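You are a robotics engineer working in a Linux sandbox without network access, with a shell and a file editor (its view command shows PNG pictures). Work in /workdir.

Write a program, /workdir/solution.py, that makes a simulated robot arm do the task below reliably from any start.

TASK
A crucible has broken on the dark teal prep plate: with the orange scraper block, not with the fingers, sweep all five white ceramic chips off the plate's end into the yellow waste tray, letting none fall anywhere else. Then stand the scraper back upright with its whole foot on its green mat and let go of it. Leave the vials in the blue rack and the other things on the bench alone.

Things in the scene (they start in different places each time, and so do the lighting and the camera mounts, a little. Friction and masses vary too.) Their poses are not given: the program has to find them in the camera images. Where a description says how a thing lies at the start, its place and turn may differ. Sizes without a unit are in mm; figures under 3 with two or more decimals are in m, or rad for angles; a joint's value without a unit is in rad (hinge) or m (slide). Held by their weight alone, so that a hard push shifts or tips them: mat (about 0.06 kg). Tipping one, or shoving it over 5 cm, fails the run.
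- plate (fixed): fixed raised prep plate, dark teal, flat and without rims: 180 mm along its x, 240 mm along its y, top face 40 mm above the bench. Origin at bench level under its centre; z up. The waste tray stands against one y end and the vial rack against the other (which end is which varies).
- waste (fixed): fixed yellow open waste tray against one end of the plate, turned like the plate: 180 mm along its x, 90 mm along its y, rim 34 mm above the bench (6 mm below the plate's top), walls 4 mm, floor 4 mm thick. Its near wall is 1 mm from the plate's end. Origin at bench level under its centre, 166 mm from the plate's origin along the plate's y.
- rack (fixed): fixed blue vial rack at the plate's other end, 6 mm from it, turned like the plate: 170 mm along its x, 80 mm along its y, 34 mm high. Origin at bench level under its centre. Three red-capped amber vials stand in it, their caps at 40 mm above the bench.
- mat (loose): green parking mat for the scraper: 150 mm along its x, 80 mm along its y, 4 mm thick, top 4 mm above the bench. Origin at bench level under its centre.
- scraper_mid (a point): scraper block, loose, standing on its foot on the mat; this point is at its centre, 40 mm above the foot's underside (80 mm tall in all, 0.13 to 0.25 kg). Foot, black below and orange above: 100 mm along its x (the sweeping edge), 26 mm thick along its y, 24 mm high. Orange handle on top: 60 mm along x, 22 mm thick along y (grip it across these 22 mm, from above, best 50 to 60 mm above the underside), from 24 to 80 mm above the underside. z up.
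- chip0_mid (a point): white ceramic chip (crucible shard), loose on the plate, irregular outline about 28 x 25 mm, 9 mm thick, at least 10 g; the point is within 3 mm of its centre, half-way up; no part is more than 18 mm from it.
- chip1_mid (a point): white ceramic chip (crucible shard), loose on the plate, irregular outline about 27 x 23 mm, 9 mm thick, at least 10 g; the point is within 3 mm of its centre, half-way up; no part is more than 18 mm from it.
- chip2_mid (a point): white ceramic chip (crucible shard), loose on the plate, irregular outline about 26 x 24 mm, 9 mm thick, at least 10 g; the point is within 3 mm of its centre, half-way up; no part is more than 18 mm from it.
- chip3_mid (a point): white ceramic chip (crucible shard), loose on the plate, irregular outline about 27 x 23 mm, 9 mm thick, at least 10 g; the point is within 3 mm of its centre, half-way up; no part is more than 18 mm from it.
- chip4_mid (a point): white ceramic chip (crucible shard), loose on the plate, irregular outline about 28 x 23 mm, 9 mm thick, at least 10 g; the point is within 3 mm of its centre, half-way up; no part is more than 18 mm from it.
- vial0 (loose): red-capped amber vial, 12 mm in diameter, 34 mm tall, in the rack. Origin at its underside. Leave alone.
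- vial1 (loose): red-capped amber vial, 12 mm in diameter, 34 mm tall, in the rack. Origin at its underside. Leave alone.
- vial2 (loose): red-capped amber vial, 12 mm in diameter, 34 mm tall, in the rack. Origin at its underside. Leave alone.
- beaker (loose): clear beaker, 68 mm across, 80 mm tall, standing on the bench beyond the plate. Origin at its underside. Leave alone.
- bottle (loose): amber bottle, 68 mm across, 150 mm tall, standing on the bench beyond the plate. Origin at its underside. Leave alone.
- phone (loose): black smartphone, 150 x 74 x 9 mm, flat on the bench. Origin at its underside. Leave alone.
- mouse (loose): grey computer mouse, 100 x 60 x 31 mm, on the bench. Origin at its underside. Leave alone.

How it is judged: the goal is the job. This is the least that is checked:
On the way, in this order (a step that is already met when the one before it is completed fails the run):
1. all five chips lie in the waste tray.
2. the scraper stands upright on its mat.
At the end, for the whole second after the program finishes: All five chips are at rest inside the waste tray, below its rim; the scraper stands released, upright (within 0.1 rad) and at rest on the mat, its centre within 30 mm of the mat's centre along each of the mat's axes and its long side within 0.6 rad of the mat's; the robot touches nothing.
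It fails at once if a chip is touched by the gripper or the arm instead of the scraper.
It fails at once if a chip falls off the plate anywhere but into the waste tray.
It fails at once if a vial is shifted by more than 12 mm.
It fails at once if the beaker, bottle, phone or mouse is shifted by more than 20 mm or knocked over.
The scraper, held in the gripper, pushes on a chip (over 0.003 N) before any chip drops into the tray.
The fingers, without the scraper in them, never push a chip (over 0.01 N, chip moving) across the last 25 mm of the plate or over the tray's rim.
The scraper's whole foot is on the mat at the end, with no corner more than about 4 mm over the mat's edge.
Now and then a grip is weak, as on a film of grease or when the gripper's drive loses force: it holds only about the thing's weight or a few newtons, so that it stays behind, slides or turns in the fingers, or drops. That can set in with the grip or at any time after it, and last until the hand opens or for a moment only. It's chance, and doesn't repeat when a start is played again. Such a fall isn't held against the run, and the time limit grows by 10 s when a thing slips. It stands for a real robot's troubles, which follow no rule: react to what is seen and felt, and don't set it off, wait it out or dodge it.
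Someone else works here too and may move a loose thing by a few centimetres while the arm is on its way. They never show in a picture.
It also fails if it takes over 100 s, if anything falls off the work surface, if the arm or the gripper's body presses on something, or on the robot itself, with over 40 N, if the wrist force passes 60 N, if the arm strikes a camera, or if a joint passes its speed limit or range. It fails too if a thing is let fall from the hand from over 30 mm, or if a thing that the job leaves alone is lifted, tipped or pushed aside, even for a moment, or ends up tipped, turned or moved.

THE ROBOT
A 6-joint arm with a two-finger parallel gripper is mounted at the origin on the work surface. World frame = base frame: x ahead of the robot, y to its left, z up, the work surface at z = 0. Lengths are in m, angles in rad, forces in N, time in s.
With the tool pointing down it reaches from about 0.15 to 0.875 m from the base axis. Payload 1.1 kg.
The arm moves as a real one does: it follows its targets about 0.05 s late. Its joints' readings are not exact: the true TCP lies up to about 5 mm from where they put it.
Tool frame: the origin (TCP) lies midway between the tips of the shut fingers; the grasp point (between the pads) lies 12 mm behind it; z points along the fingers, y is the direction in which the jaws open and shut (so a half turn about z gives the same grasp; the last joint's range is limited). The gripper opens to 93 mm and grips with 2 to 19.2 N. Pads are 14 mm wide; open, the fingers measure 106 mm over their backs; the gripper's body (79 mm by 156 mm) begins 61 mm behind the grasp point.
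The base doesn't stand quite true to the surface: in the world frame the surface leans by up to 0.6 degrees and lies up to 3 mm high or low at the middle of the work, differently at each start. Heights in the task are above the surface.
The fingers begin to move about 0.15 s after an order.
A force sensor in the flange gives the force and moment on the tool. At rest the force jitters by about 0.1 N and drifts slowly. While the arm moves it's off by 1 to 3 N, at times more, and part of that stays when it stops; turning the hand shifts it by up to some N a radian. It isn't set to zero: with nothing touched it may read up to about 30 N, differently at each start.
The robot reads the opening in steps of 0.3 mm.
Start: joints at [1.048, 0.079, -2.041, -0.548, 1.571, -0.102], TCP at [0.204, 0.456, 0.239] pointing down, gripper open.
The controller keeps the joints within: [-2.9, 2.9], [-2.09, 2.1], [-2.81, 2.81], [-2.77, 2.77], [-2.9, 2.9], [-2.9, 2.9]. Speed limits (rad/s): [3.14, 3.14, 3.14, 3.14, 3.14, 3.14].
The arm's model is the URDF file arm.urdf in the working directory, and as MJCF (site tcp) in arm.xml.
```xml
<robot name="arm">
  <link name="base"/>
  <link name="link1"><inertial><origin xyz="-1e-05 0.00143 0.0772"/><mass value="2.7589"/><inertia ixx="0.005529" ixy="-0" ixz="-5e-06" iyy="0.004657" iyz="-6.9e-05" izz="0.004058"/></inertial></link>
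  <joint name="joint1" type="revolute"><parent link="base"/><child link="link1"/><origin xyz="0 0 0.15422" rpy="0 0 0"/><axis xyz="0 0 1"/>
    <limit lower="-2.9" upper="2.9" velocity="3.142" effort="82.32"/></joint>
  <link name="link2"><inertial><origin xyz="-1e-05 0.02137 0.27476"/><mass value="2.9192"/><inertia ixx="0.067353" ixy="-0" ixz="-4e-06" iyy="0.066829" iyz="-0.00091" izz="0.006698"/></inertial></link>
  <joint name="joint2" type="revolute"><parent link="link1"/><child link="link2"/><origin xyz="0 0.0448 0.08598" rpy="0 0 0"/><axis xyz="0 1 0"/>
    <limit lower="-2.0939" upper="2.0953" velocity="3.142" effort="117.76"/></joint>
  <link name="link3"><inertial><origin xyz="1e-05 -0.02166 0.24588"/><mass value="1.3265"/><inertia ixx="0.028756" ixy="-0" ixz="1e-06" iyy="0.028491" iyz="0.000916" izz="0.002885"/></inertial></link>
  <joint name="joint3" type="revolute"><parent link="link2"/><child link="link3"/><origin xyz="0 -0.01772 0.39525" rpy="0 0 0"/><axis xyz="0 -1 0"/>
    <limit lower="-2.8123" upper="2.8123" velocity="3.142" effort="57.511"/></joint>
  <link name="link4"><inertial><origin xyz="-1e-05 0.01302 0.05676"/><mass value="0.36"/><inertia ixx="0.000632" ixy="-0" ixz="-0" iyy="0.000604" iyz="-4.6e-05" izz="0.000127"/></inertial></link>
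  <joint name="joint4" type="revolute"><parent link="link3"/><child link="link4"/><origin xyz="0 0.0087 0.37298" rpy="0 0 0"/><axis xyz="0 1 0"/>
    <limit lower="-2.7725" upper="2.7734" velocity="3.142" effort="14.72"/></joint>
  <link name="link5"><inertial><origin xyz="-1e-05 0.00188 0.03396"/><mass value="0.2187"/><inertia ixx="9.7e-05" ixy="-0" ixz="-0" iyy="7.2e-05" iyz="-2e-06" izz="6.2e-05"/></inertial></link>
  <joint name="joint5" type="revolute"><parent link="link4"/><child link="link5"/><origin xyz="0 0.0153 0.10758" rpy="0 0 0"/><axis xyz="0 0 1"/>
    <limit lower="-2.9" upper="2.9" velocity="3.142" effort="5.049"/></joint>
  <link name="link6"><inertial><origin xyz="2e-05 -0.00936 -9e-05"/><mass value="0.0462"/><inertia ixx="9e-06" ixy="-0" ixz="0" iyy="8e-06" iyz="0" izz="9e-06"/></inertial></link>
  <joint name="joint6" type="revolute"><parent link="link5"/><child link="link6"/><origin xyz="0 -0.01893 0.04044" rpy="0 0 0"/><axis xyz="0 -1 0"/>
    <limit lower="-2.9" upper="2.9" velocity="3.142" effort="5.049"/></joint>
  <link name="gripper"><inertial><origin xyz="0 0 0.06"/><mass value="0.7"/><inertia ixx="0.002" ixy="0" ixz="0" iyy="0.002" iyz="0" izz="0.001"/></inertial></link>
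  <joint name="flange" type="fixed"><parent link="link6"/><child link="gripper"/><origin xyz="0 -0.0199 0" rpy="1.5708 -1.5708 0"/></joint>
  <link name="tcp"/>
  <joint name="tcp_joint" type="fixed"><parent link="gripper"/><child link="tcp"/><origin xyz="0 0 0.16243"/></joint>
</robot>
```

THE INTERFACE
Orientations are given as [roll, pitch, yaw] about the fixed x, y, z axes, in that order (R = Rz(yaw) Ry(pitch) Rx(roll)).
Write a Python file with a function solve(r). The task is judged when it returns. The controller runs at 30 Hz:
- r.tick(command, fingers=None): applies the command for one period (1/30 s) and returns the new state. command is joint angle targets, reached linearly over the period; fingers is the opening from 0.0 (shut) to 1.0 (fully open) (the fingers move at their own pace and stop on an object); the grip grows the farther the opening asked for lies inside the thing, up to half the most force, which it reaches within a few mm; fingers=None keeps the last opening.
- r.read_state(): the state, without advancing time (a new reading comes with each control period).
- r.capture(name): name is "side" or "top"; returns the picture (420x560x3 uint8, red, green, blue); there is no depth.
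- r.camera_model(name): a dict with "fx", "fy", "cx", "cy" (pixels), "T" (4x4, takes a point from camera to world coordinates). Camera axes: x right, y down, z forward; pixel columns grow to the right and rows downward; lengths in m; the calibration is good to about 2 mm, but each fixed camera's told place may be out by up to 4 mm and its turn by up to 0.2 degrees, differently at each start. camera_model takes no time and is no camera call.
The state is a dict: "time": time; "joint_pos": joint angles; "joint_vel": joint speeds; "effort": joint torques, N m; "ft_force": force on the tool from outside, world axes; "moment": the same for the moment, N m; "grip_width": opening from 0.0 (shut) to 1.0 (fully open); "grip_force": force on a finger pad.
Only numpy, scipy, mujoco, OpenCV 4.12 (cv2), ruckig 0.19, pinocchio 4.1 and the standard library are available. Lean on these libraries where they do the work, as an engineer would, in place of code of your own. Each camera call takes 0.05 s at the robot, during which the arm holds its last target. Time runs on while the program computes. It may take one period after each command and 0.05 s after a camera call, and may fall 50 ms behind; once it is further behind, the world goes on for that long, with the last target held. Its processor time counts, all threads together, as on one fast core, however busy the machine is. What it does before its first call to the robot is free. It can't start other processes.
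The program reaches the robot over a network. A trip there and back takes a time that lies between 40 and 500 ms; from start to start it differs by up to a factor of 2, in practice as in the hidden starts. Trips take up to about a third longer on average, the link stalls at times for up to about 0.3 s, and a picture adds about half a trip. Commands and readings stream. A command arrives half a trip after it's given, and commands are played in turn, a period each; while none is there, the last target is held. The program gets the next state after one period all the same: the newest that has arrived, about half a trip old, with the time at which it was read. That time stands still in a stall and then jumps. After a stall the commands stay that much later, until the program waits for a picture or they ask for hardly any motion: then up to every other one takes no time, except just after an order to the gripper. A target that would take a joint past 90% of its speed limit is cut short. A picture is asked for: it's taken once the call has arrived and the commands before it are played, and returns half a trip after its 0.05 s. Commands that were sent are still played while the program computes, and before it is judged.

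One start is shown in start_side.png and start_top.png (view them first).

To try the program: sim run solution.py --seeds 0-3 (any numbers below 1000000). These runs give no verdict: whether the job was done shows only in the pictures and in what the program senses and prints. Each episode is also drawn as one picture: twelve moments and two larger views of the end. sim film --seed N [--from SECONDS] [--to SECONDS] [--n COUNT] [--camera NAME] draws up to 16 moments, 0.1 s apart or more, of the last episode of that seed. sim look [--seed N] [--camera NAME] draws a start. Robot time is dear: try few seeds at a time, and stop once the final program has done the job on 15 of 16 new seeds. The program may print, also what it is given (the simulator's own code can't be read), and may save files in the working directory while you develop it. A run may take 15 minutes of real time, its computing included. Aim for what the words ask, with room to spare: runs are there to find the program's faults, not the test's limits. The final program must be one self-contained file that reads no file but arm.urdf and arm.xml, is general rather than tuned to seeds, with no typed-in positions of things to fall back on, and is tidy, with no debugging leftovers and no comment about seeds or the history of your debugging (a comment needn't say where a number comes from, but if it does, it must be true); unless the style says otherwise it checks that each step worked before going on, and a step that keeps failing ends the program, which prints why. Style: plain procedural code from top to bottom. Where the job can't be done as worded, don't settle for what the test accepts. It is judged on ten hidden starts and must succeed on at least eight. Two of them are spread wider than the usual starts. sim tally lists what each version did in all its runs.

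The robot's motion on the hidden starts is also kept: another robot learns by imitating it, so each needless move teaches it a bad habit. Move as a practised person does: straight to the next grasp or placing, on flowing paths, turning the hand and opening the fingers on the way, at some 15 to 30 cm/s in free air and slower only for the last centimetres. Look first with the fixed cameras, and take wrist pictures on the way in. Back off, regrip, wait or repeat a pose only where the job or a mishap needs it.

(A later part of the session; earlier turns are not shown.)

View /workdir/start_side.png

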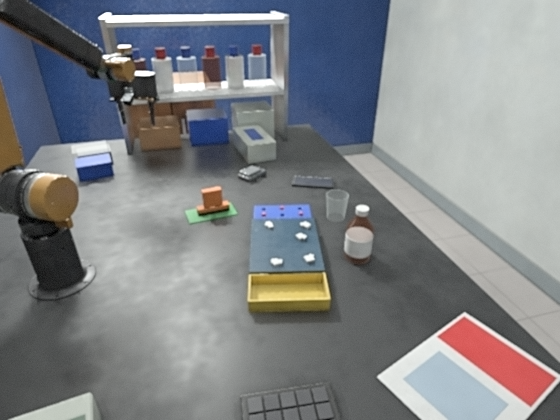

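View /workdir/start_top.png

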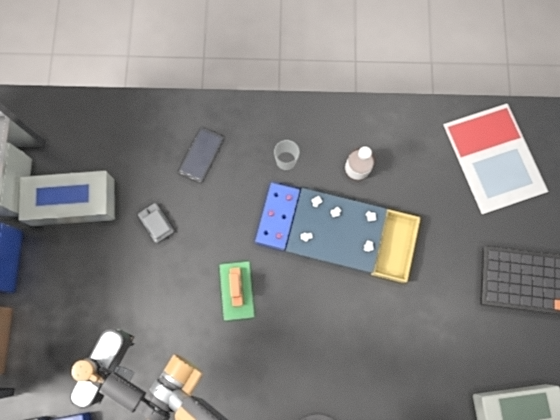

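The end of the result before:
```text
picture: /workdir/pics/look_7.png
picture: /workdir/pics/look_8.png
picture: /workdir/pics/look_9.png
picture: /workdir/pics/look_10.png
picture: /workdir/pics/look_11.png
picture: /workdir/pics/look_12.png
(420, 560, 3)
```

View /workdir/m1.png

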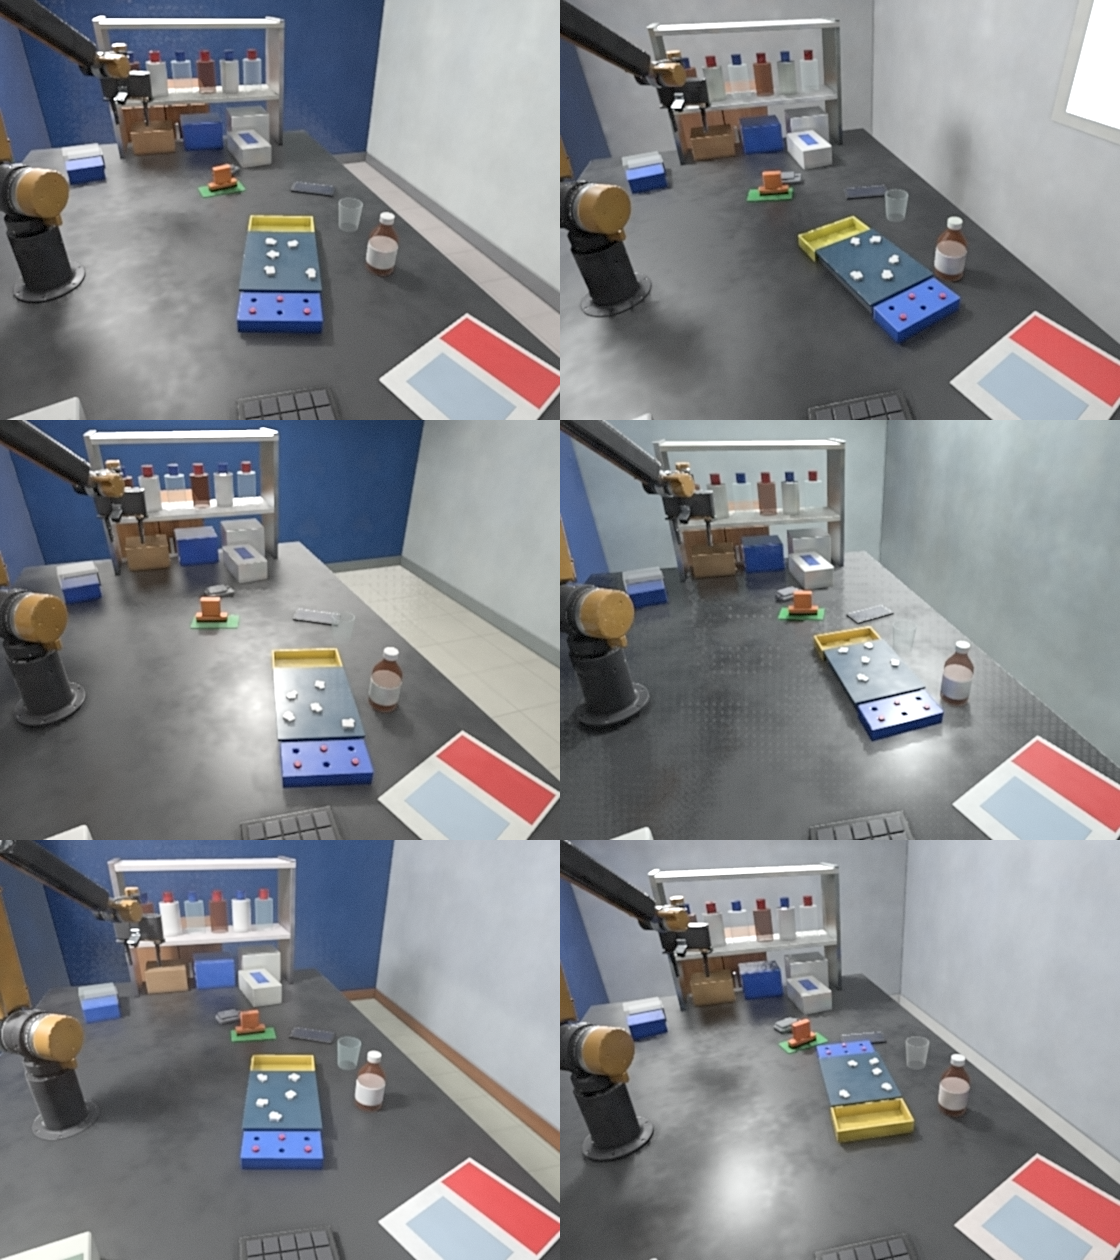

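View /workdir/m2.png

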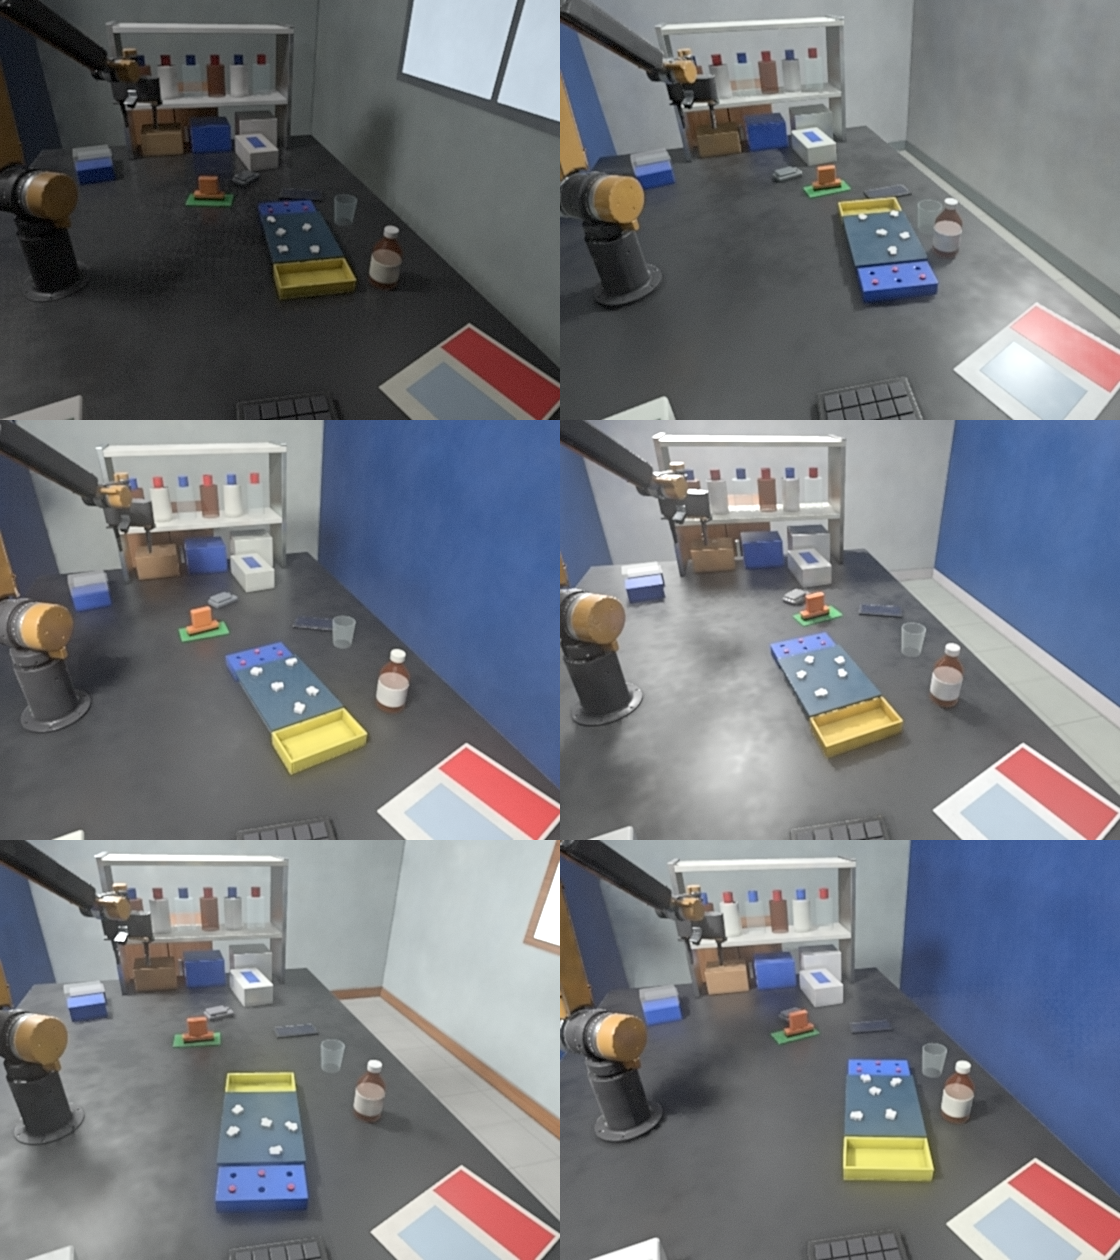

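```bash
cd /workdir; mkdir -p data; cat > probe.py <<'E'
import numpy as np, pickle, time, os
def solve(r):
    s=r.read_state()
    d={'s':s}
    for c in ('top','side'):
        d[c]=r.capture(c); d[c+'_m']=r.camera_model(c)
        print(c, r.read_state()['time'])
    k=abs(hash(d['top'].tobytes()))%10**8
    pickle.dump(d,open(f'data/p_{int(time.time()*1000)}_{k}.pkl','wb'))
    print(k, np.round(d['top_m']['T'][:3,3],3), d['top_m']['fx'], np.round(d['side_m']['T'][:3,3],3), d['side_m']['fx'])
    print(s)
E
time sim run probe.py --seeds 0-11; ls data pics
```

```text
seed 0: ran (2.05 s)
  peaks (forces smoothed over 0.04 s; joint_speed as a share of its limit): {'wrist_N': 0.02, 'joint_speed': 0.0}
  printed:
    top 0.2667
    side 0.6417
    68870335 [0.271 0.107 1.493] 545.6862840018888 [ 0.314 -0.855  0.593] 390.3303205999868
    {'time': 0.0, 'joint_pos': array([ 1.04769086,  0.07889544, -2.04167615, -0.54762341,  1.57079972,
           -0.10232551]), 'joint_vel': array([ 0.00036933, -0.00407983,  0.00010596, -0.00132168, -0.0005302 ,
           -0.00040229]), 'effort': array([-3.91504609e-03, -1.23917827e+01,  8.46168084e+00, -1.66898683e+00,
           -3.89528189e-03,  6.82443763e-03]), 'ft_force': array([ 2.283166  ,  4.05335785, -6.76801145]), 'moment': array([ 0.09752074, -0.12995636, -0.04443497]), 'grip_force': 0.0, 'grip_width': 0.9993341924398627}
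seed 1: ran (2.02 s)
  peaks (forces smoothed over 0.04 s; joint_speed as a share of its limit): {'wrist_N': 0.03, 'joint_speed': 0.0}
  printed:
    top 0.2583
    side 0.625
    60950113 [0.268 0.126 1.515] 545.6862840018888 [ 0.319 -0.837  0.612] 390.3303205999868
    {'time': 0.0, 'joint_pos': array([ 1.04770674,  0.07892867, -2.04055764, -0.54762941,  1.57080631,
           -0.10229403]), 'joint_vel': array([-0.00044703, -0.00362269, -0.00024308, -0.00146906,  0.00099564,
            0.00041246]), 'effort': array([ -0.06452311, -12.29895828,   9.57257105,  -1.67407173,
             0.01241027,   0.01582247]), 'ft_force': array([ 0.51109114, -4.10295432, -1.75166553]), 'moment': array([-0.03896556,  0.01937336, -0.04901458]), 'grip_force': 0.0, 'grip_width': 0.9993341924398627}
seed 2: ran (2.05 s)
  peaks (forces smoothed over 0.04 s; joint_speed as a share of its limit): {'wrist_N': 0.03, 'joint_speed': 0.0}
  printed:
    top 0.2667
    side 0.6333
    78853620 [0.263 0.132 1.515] 545.6862840018888 [ 0.308 -0.839  0.623] 390.3303205999868
    {'time': 0.0, 'joint_pos': array([ 1.04771822,  0.07888979, -2.04054784, -0.54762678,  1.5707902 ,
           -0.10228464]), 'joint_vel': array([-0.00022211, -0.00412444,  0.00115696,  0.00069808,  0.00108524,
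           -0.00051623]), 'effort': array([ 1.06545892e-02, -1.24557050e+01,  9.51107925e+00, -1.66959537e+00,
           -1.73739174e-03, -1.21914626e-02]), 'ft_force': array([-0.17370043, -1.36716957, -5.87166761]), 'moment': array([ 0.05510681,  0.07781297, -0.01907704]), 'grip_force': 0.0, 'grip_width': 0.9993341924398627}
seed 3: ran (2.53 s)
  peaks (forces smoothed over 0.04 s; joint_speed as a share of its limit): {'wrist_N': 0.03, 'joint_speed': 0.0}
  printed:
    top 0.4333
    side 1.0417
    45116681 [0.263 0.121 1.512] 545.6862840018888 [ 0.288 -0.831  0.587] 390.3303205999868
    {'time': 0.0, 'joint_pos': array([ 1.04770098,  0.07888643, -2.04055968, -0.54762911,  1.57081281,
           -0.10230043]), 'joint_vel': array([-0.00053311, -0.00333732,  0.00096318,  0.00011602,  0.0001544 ,
           -0.00051186]), 'effort': array([ 8.79501957e-02, -1.24871111e+01,  9.50446066e+00, -1.64979780e+00,
            1.19236316e-02, -2.30093497e-03]), 'ft_force': array([1.98580047, 0.15377473, 0.50140071]), 'moment': array([ 0.0016031 , -0.02730586, -0.00962218]), 'grip_force': 0.0, 'grip_width': 0.9993341924398627}
seed 4: ran (2.39 s)
  peaks (forces smoothed over 0.04 s; joint_speed as a share of its limit): {'wrist_N': 0.03, 'joint_speed': 0.0}
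  printed:
    top 0.3917
    side 0.925
    35394248 [0.265 0.115 1.522] 545.6862840018888 [ 0.333 -0.863  0.63 ] 390.3303205999868
    {'time': 0.0, 'joint_pos': array([ 1.04770781,  0.07892884, -2.04055327, -0.54760963,  1.57080666,
           -0.10230103]), 'joint_vel': array([-3.22046832e-04, -3.75707692e-03, -1.47239744e-04, -1.32718264e-03,
           -3.05916069e-04, -7.44314999e-05]), 'effort': array([-4.52225163e-02, -1.23290703e+01,  9.55900416e+00, -1.66983107e+00,
           -1.83522915e-02, -9.27608943e-03]), 'ft_force': array([-5.12565762, -0.57584956, -1.46585167]), 'moment': array([-1.06627601e-04,  1.57793131e-01, -5.40629031e-02]), 'grip_force': 0.0, 'grip_width': 0.9993341924398627}
seed 5: ran (2.2 s)
  peaks (forces smoothed over 0.04 s; joint_speed as a share of its limit): {'wrist_N': 0.01, 'joint_speed': 0.0}
  printed:
    top 0.3167
    side 0.7583
    74271487 [0.265 0.124 1.503] 545.6862840018888 [ 0.298 -0.846  0.605] 390.3303205999868
    {'time': 0.0, 'joint_pos': array([ 1.0477089 ,  0.07924762, -2.04053529, -0.5476438 ,  1.57080998,
           -0.10231608]), 'joint_vel': array([ 2.43265769e-04,  1.20823489e-03, -1.77926056e-04, -1.19283807e-04,
           -1.78558734e-04,  5.32594832e-05]), 'effort': array([-1.29704633e-02, -9.98621151e+00,  9.45523438e+00, -1.65429038e+00,
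           -2.30489094e-02,  7.91488600e-03]), 'ft_force': array([ 0.7882307 , -4.71687136, -0.97266457]), 'moment': array([-0.28593689, -0.0892944 ,  0.19589169]), 'grip_force': 0.0, 'grip_width': 0.9993341924398627}
seed 6: ran (2.01 s)
  peaks (forces smoothed over 0.04 s; joint_speed as a share of its limit): {'wrist_N': 0.01, 'joint_speed': 0.0}
  printed:
    top 0.2583
    side 0.6083
    58909787 [0.303 0.108 1.51 ] 545.6862840018888 [ 0.32  -0.854  0.61 ] 390.3303205999868
    {'time': 0.0, 'joint_pos': array([ 1.04769376,  0.07923819, -2.04169703, -0.54762806,  1.57079044,
           -0.10228683]), 'joint_vel': array([-6.34934949e-04,  9.52704773e-04, -4.50868815e-05, -5.79596112e-04,
           -2.05767113e-04,  3.25882896e-04]), 'effort': array([-7.07159099e-02, -9.82615893e+00,  8.49145583e+00, -1.65168659e+00,
            1.13545159e-02,  7.60254533e-03]), 'ft_force': array([-1.97757076,  5.50029262,  0.58459571]), 'moment': array([0.14405552, 0.04484808, 0.03080022]), 'grip_force': 0.0, 'grip_width': 0.9993341924398627}
seed 7: ran (2.33 s)
  peaks (forces smoothed over 0.04 s; joint_speed as a share of its limit): {'wrist_N': 0.04, 'joint_speed': 0.0}
  printed:
    top 0.3583
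    side 0.875
    86827183 [0.246 0.104 1.496] 545.6862840018888 [ 0.294 -0.862  0.607] 390.3303205999868
    {'time': 0.0, 'joint_pos': array([ 1.04769205,  0.07888087, -2.04055732, -0.54765155,  1.57080461,
           -0.10231224]), 'joint_vel': array([-7.83199234e-05, -3.08342715e-03,  4.71861736e-04,  4.60683483e-04,
            1.30654927e-03, -7.22368218e-04]), 'effort': array([  0.0340047 , -12.47938459,   9.48505704,  -1.62857797,
            -0.01354834,  -0.02356748]), 'ft_force': array([ 1.17692481, -3.84301113,  0.38570827]), 'moment': array([-0.07909838, -0.02703705, -0.00362607]), 'grip_force': 0.0, 'grip_width': 0.9993341924398627}
seed 8: ran (2.38 s)
  peaks (forces smoothed over 0.04 s; joint_speed as a share of its limit): {'wrist_N': 0.02, 'joint_speed': 0.0}
  printed:
    top 0.4
    side 0.9167
    47415057 [0.292 0.136 1.508] 545.6862840018888 [ 0.332 -0.848  0.634] 390.3303205999868
    {'time': 0.0, 'joint_pos': array([ 1.04770497,  0.07924486, -2.04171802, -0.54761644,  1.5708147 ,
           -0.10228288]), 'joint_vel': array([-4.20955693e-04,  5.36470038e-04,  6.66210860e-05,  2.91153302e-04,
           -1.46976457e-04, -4.61684429e-05]), 'effort': array([-2.60677219e-02, -9.83488628e+00,  8.46541339e+00, -1.63569850e+00,
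           -1.94584510e-02, -5.92209212e-03]), 'ft_force': array([-0.16352683, -0.01233009,  3.55825827]), 'moment': array([-0.03583123,  0.05501176, -0.00039122]), 'grip_force': 0.0, 'grip_width': 0.9993341924398627}
seed 9: ran (2.16 s)
  peaks (forces smoothed over 0.04 s; joint_speed as a share of its limit): {'wrist_N': 0.05, 'joint_speed': 0.0}
  printed:
    top 0.3
    side 0.725
    18821935 [0.274 0.129 1.518] 545.6862840018888 [ 0.332 -0.834  0.623] 390.3303205999868
    {'time': 0.0, 'joint_pos': array([ 1.04772065,  0.07892512, -2.04168513, -0.54759733,  1.57078877,
           -0.10229299]), 'joint_vel': array([-0.00066859, -0.00431904, -0.00073553, -0.00153885, -0.00077393,
           -0.00038548]), 'effort': array([ -0.05914381, -12.28614058,   8.51541342,  -1.68530083,
            -0.0198854 ,   0.02231209]), 'ft_force': array([-2.08681976, -1.37884468, -2.80506296]), 'moment': array([ 0.03261081, -0.06596236,  0.00563855]), 'grip_force': 0.0, 'grip_width': 0.9993341924398627}
seed 10: ran (2.38 s)
  peaks (forces smoothed over 0.04 s; joint_speed as a share of its limit): {'wrist_N': 0.01, 'joint_speed': 0.0}
  printed:
    top 0.375
    side 0.925
    1228764 [0.302 0.111 1.526] 545.6862840018888 [ 0.336 -0.837  0.633] 390.3303205999868
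    {'time': 0.0, 'joint_pos': array([ 1.04770659,  0.07926653, -2.04053548, -0.54761236,  1.57081364,
           -0.10231016]), 'joint_vel': array([ 0.00033445,  0.0003225 ,  0.0009887 , -0.00023408,  0.00035963,
            0.00017206]), 'effort': array([-7.93995572e-02, -9.86318098e+00,  9.49668473e+00, -1.65193219e+00,
            1.63450070e-02,  6.75576009e-04]), 'ft_force': array([1.5250627 , 7.16577654, 4.17523476]), 'moment': array([-0.28343206, -0.03051909,  0.16091977]), 'grip_force': 0.0, 'grip_width': 0.9993341924398627}
seed 11: ran (2.1 s)
  peaks (forces smoothed over 0.04 s; joint_speed as a share of its limit): {'wrist_N': 0.02, 'joint_speed': 0.0}
  printed:
    top 0.2917
    side 0.6833
    3148950 [0.257 0.122 1.519] 545.6862840018888 [ 0.318 -0.852  0.635] 390.3303205999868
    {'time': 0.0, 'joint_pos': array([ 1.0477131 ,  0.07891072, -2.04057262, -0.54765367,  1.5708034 ,
           -0.10228436]), 'joint_vel': array([ 3.40068194e-04, -4.22739519e-03, -4.60376395e-04, -2.47668468e-03,
            4.17902788e-04,  5.92361865e-05]), 'effort': array([ 4.36030363e-02, -1.23821211e+01,  9.52009423e+00, -1.63760320e+00,
            9.32850298e-03, -3.58152020e-02]), 'ft_force': array([-3.24007126,  2.15702103, -2.59418262]), 'moment': array([-0.03383419, -0.01364723,  0.03379949]), 'grip_force': 0.0, 'grip_width': 0.9993341924398627}
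12 run
data:
p_1799213755166_68870335.pkl
p_1799213755205_60950113.pkl
p_1799213755214_78853620.pkl
p_1799213755379_45116681.pkl
p_1799213758017_58909787.pkl
p_1799213758063_74271487.pkl
p_1799213758141_35394248.pkl
p_1799213758152_86827183.pkl
p_1799213760718_18821935.pkl
p_1799213760793_3148950.pkl
p_1799213760846_47415057.pkl
p_1799213760966_1228764.pkl

pics:
look_1.png
look_10.png
look_11.png
look_12.png
look_2.png
look_3.png
look_4.png
look_5.png
look_6.png
look_7.png
look_8.png
look_9.png

real	0m8.775s
user	0m0.025s
sys	0m0.008s
```

```bash
cd /workdir; i=0; for k in 68870335 60950113 78853620 45116681 35394248 74271487 58909787 86827183 47415057 18821935 1228764 3148950; do mv data/*_$k.pkl data/s$i.pkl; i=$((i+1)); done
python -c "
import cv2,numpy as np,pickle
D=[pickle.load(open(f'data/s{i}.pkl','rb')) for i in range(12)]
ims=[d['top'][:,:,::-1] for d in D]
cv2.imwrite('m1.png',np.vstack([np.hstack(ims[i:i+3]) for i in range(0,12,3)]))
cv2.imwrite('m2.png',np.vstack([np.hstack([cv2.resize(m[150:350,170:470],None,fx=3,fy=3,interpolation=cv2.INTER_NEAREST) for m in ims[i:i+2]]) for i in (2,6)]))
print(D[0]['top_m'],D[0]['side_m'])
"
```

View /workdir/m1.png

View /workdir/m2.png

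```text
{'fx': 545.6862840018888, 'fy': 545.6862840018888, 'cx': 277.7880118392684, 'cy': 212.44670392931596, 'T': array([[-0.0190367 , -0.9743726 ,  0.2241331 ,  0.27084936],
       [-0.99978921,  0.02027606,  0.00322909,  0.10657475],
       [-0.00769087, -0.22402439, -0.97455319,  1.49277002],
       [ 0.        ,  0.        ,  0.        ,  1.        ]])} {'fx': 390.3303205999868, 'fy': 390.3303205999868, 'cx': 283.23059544222843, 'cy': 206.07805640150872, 'T': array([[ 0.95898772, -0.12555336,  0.25412379,  0.31444621],
       [-0.28334317, -0.44896419,  0.84743602, -0.85504234],
       [ 0.00769404, -0.88468498, -0.46612584,  0.59261286],
       [ 0.        ,  0.        ,  0.        ,  1.        ]])}
```

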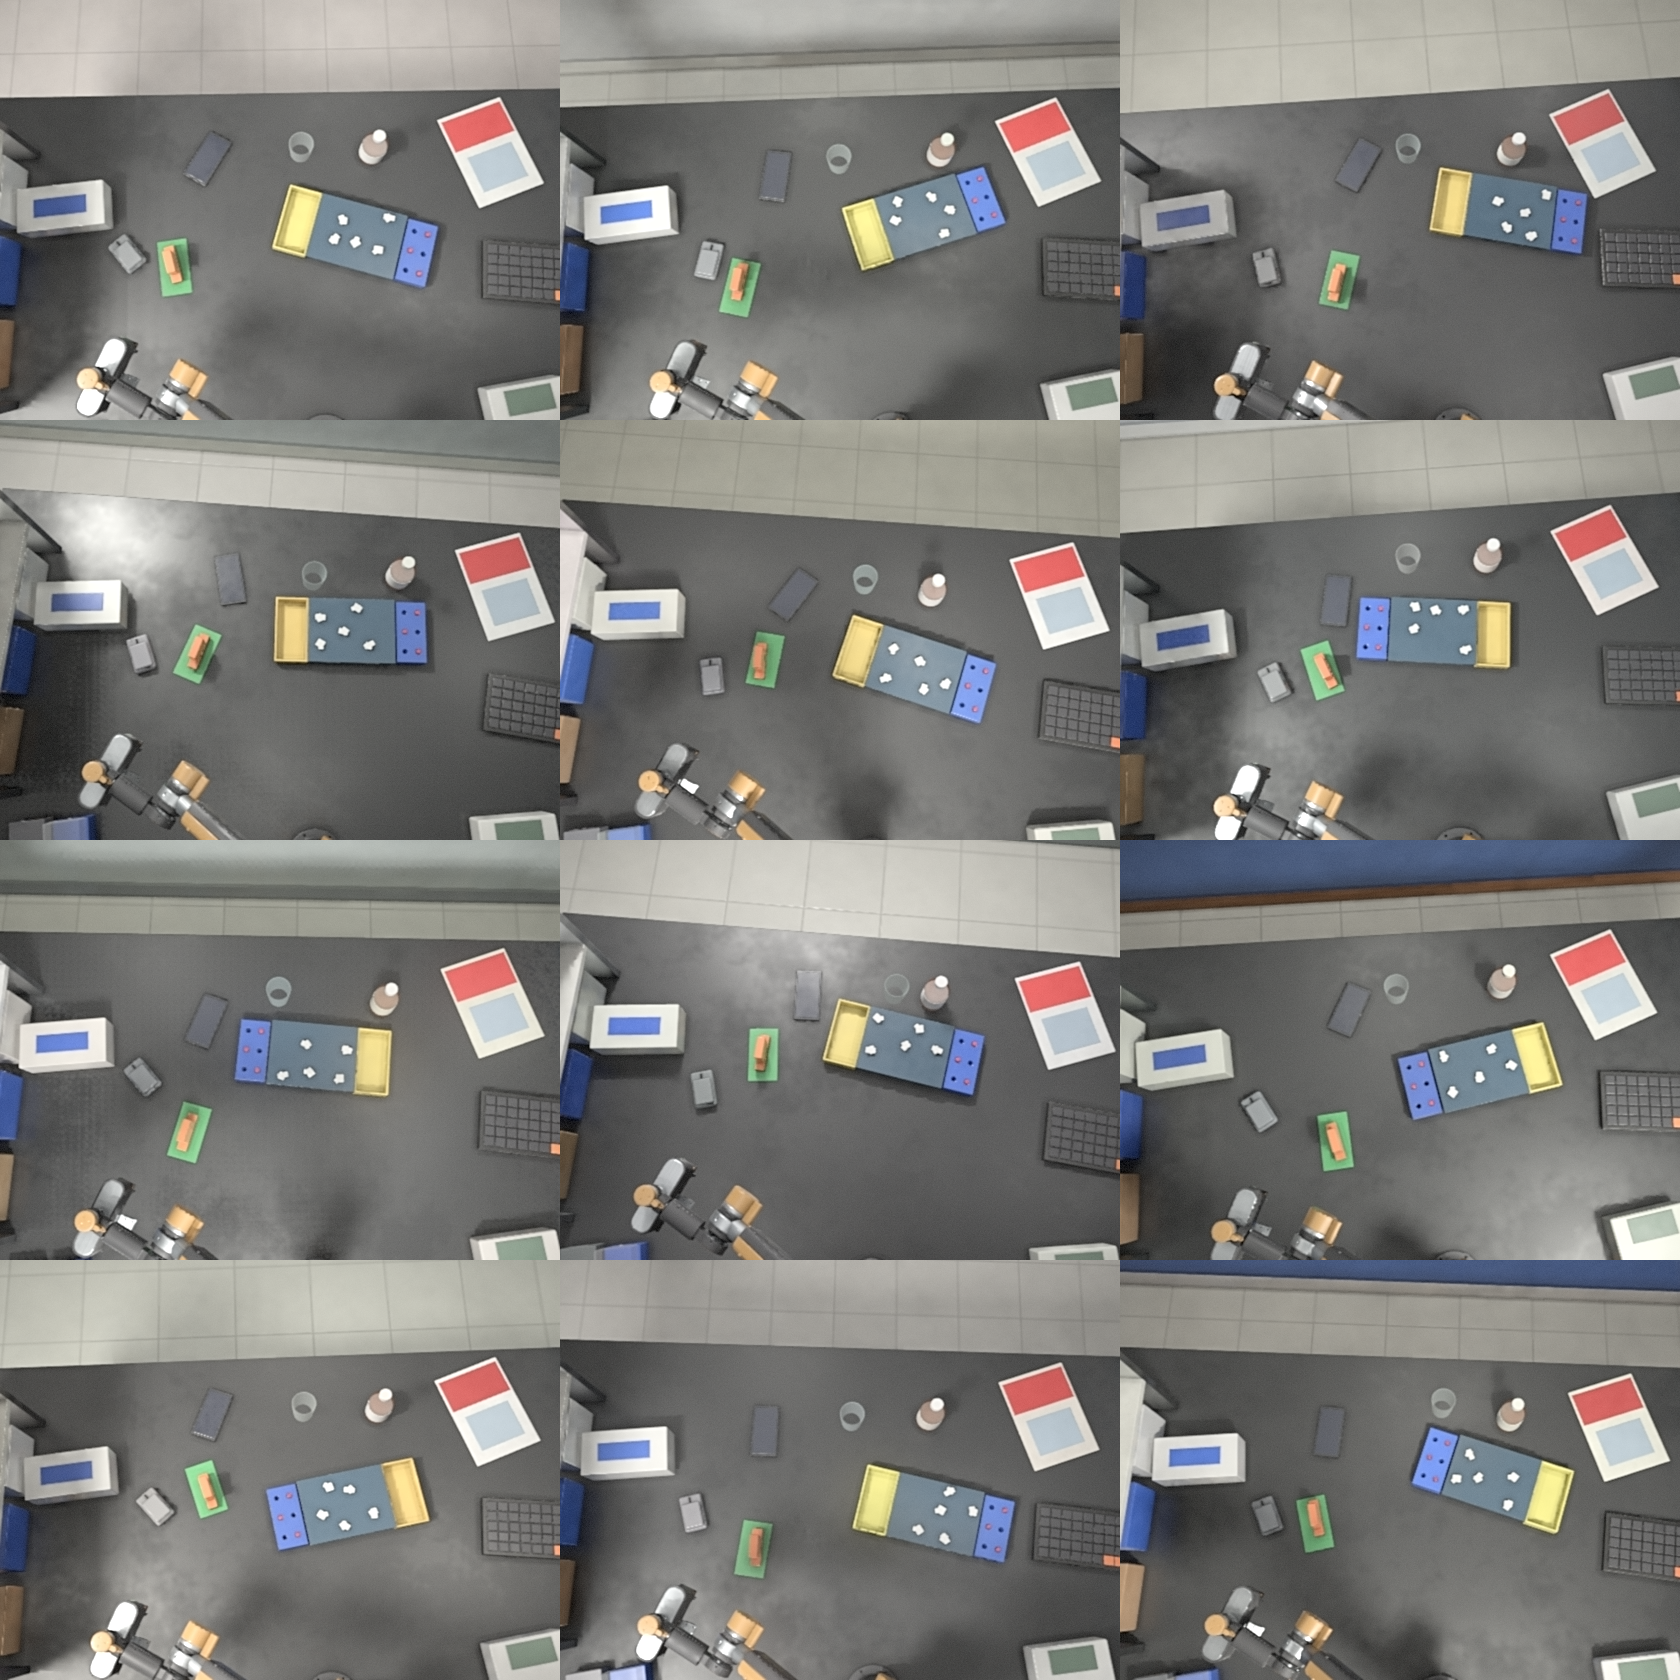

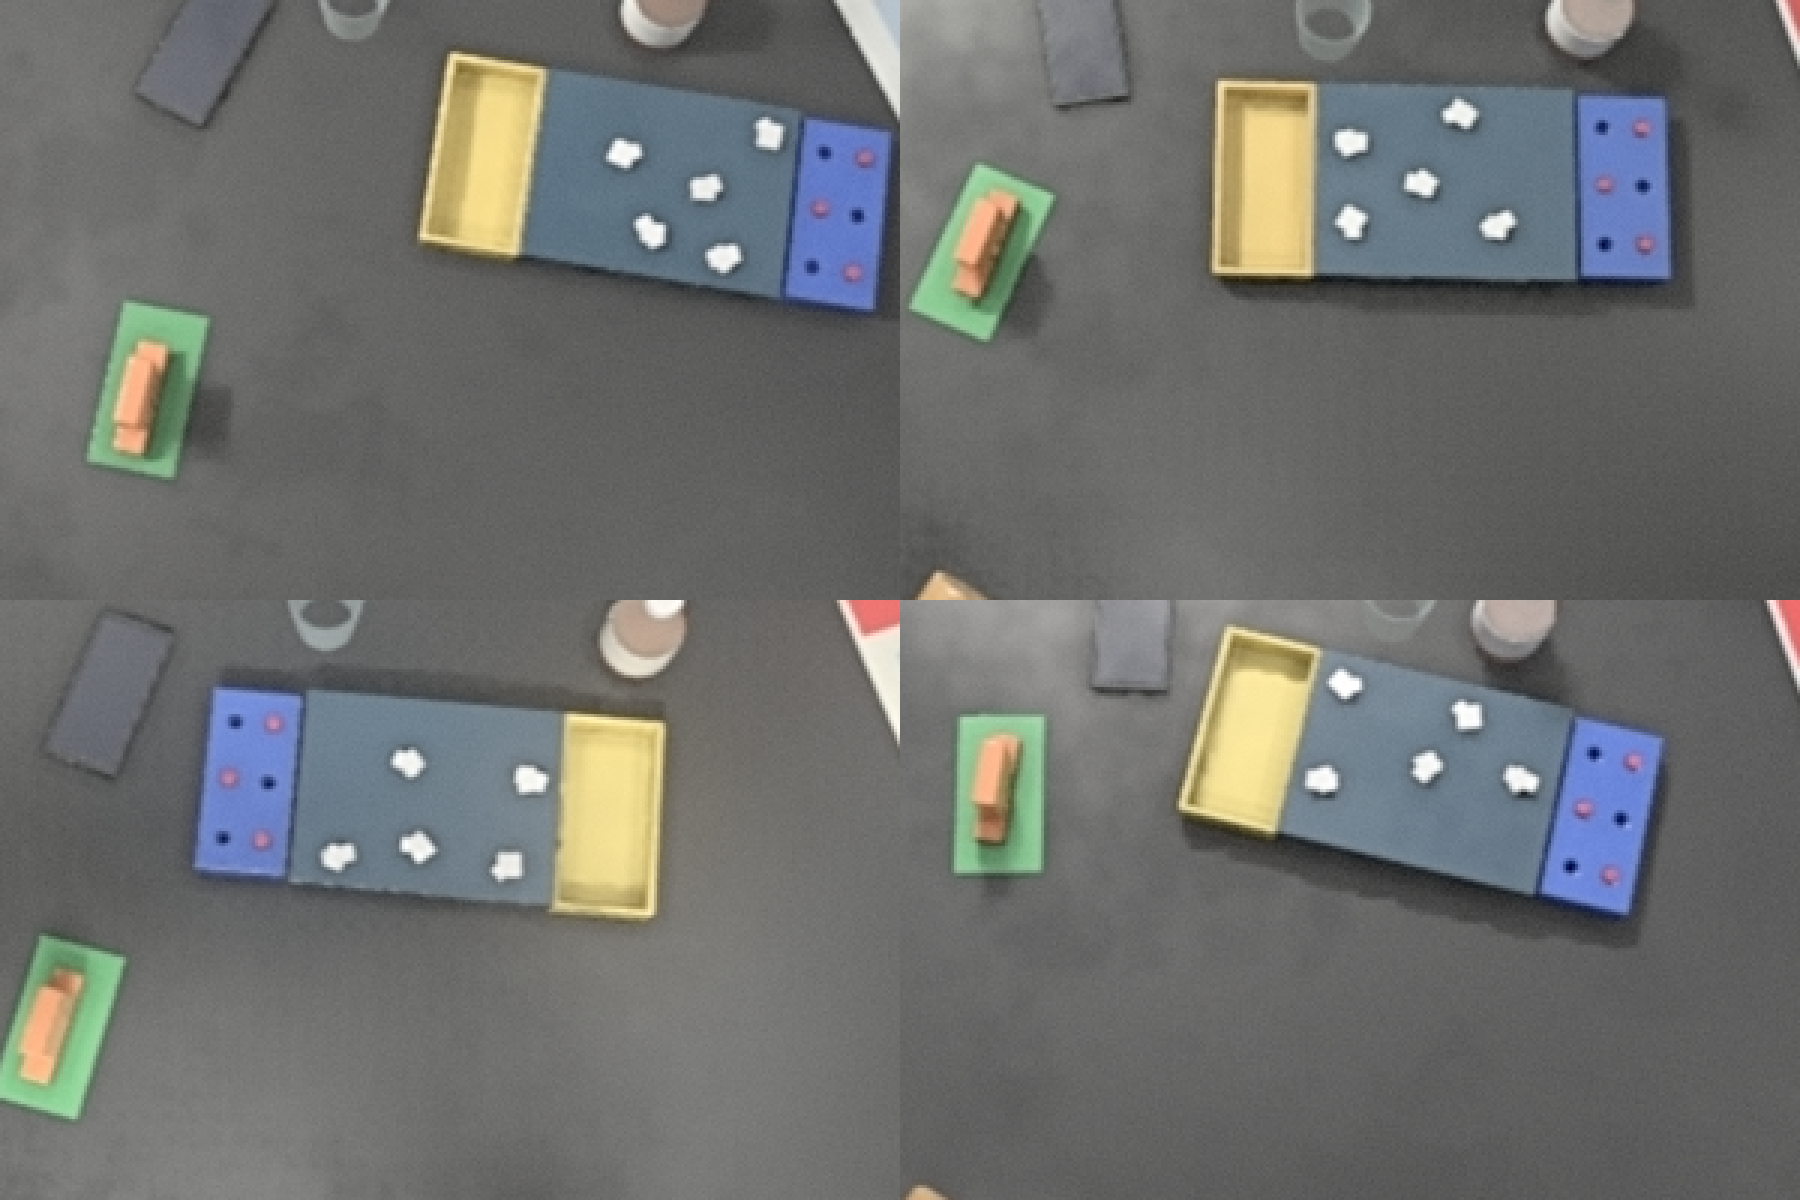

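```bash
cd /workdir; cat > t1.py <<'E'
import cv2,numpy as np,pickle
D=[pickle.load(open(f'data/s{i}.pkl','rb')) for i in range(12)]
rows=[];cr=[]
for i,d in enumerate(D):
  for c in('top','side'):
    im=d[c];f=im.astype(np.float32);R,G,B=f[...,0],f[...,1],f[...,2];V=f.max(2)+20
    g=(G-np.maximum(R,B))/V
    n,l,st,ce=cv2.connectedComponentsWithStats((g>.12).astype(np.uint8))
    k=1+st[1:,4].argmax();u,v=ce[k].astype(int)
    cr.append(cv2.resize(im[v-40:v+30,u-35:u+35,::-1],None,fx=4,fy=4,interpolation=cv2.INTER_NEAREST))
    if i in(3,6,9):
      maps=[(np.minimum(R,G)-B)/V,(B-np.maximum(R,G))/V,g,(R-G-0.7*np.abs(G-B)*0)/V]
      rows.append(np.hstack([np.clip(m*500,0,255).astype(np.uint8) for m in maps]))
cv2.imwrite('m1.png',np.vstack([np.hstack(cr[i:i+6]) for i in range(0,24,6)]))
cv2.imwrite('m2.png',cv2.resize(np.vstack(rows),None,fx=.75,fy=.75,interpolation=cv2.INTER_AREA))
E
python t1.py
```

View /workdir/m1.png

View /workdir/m2.png

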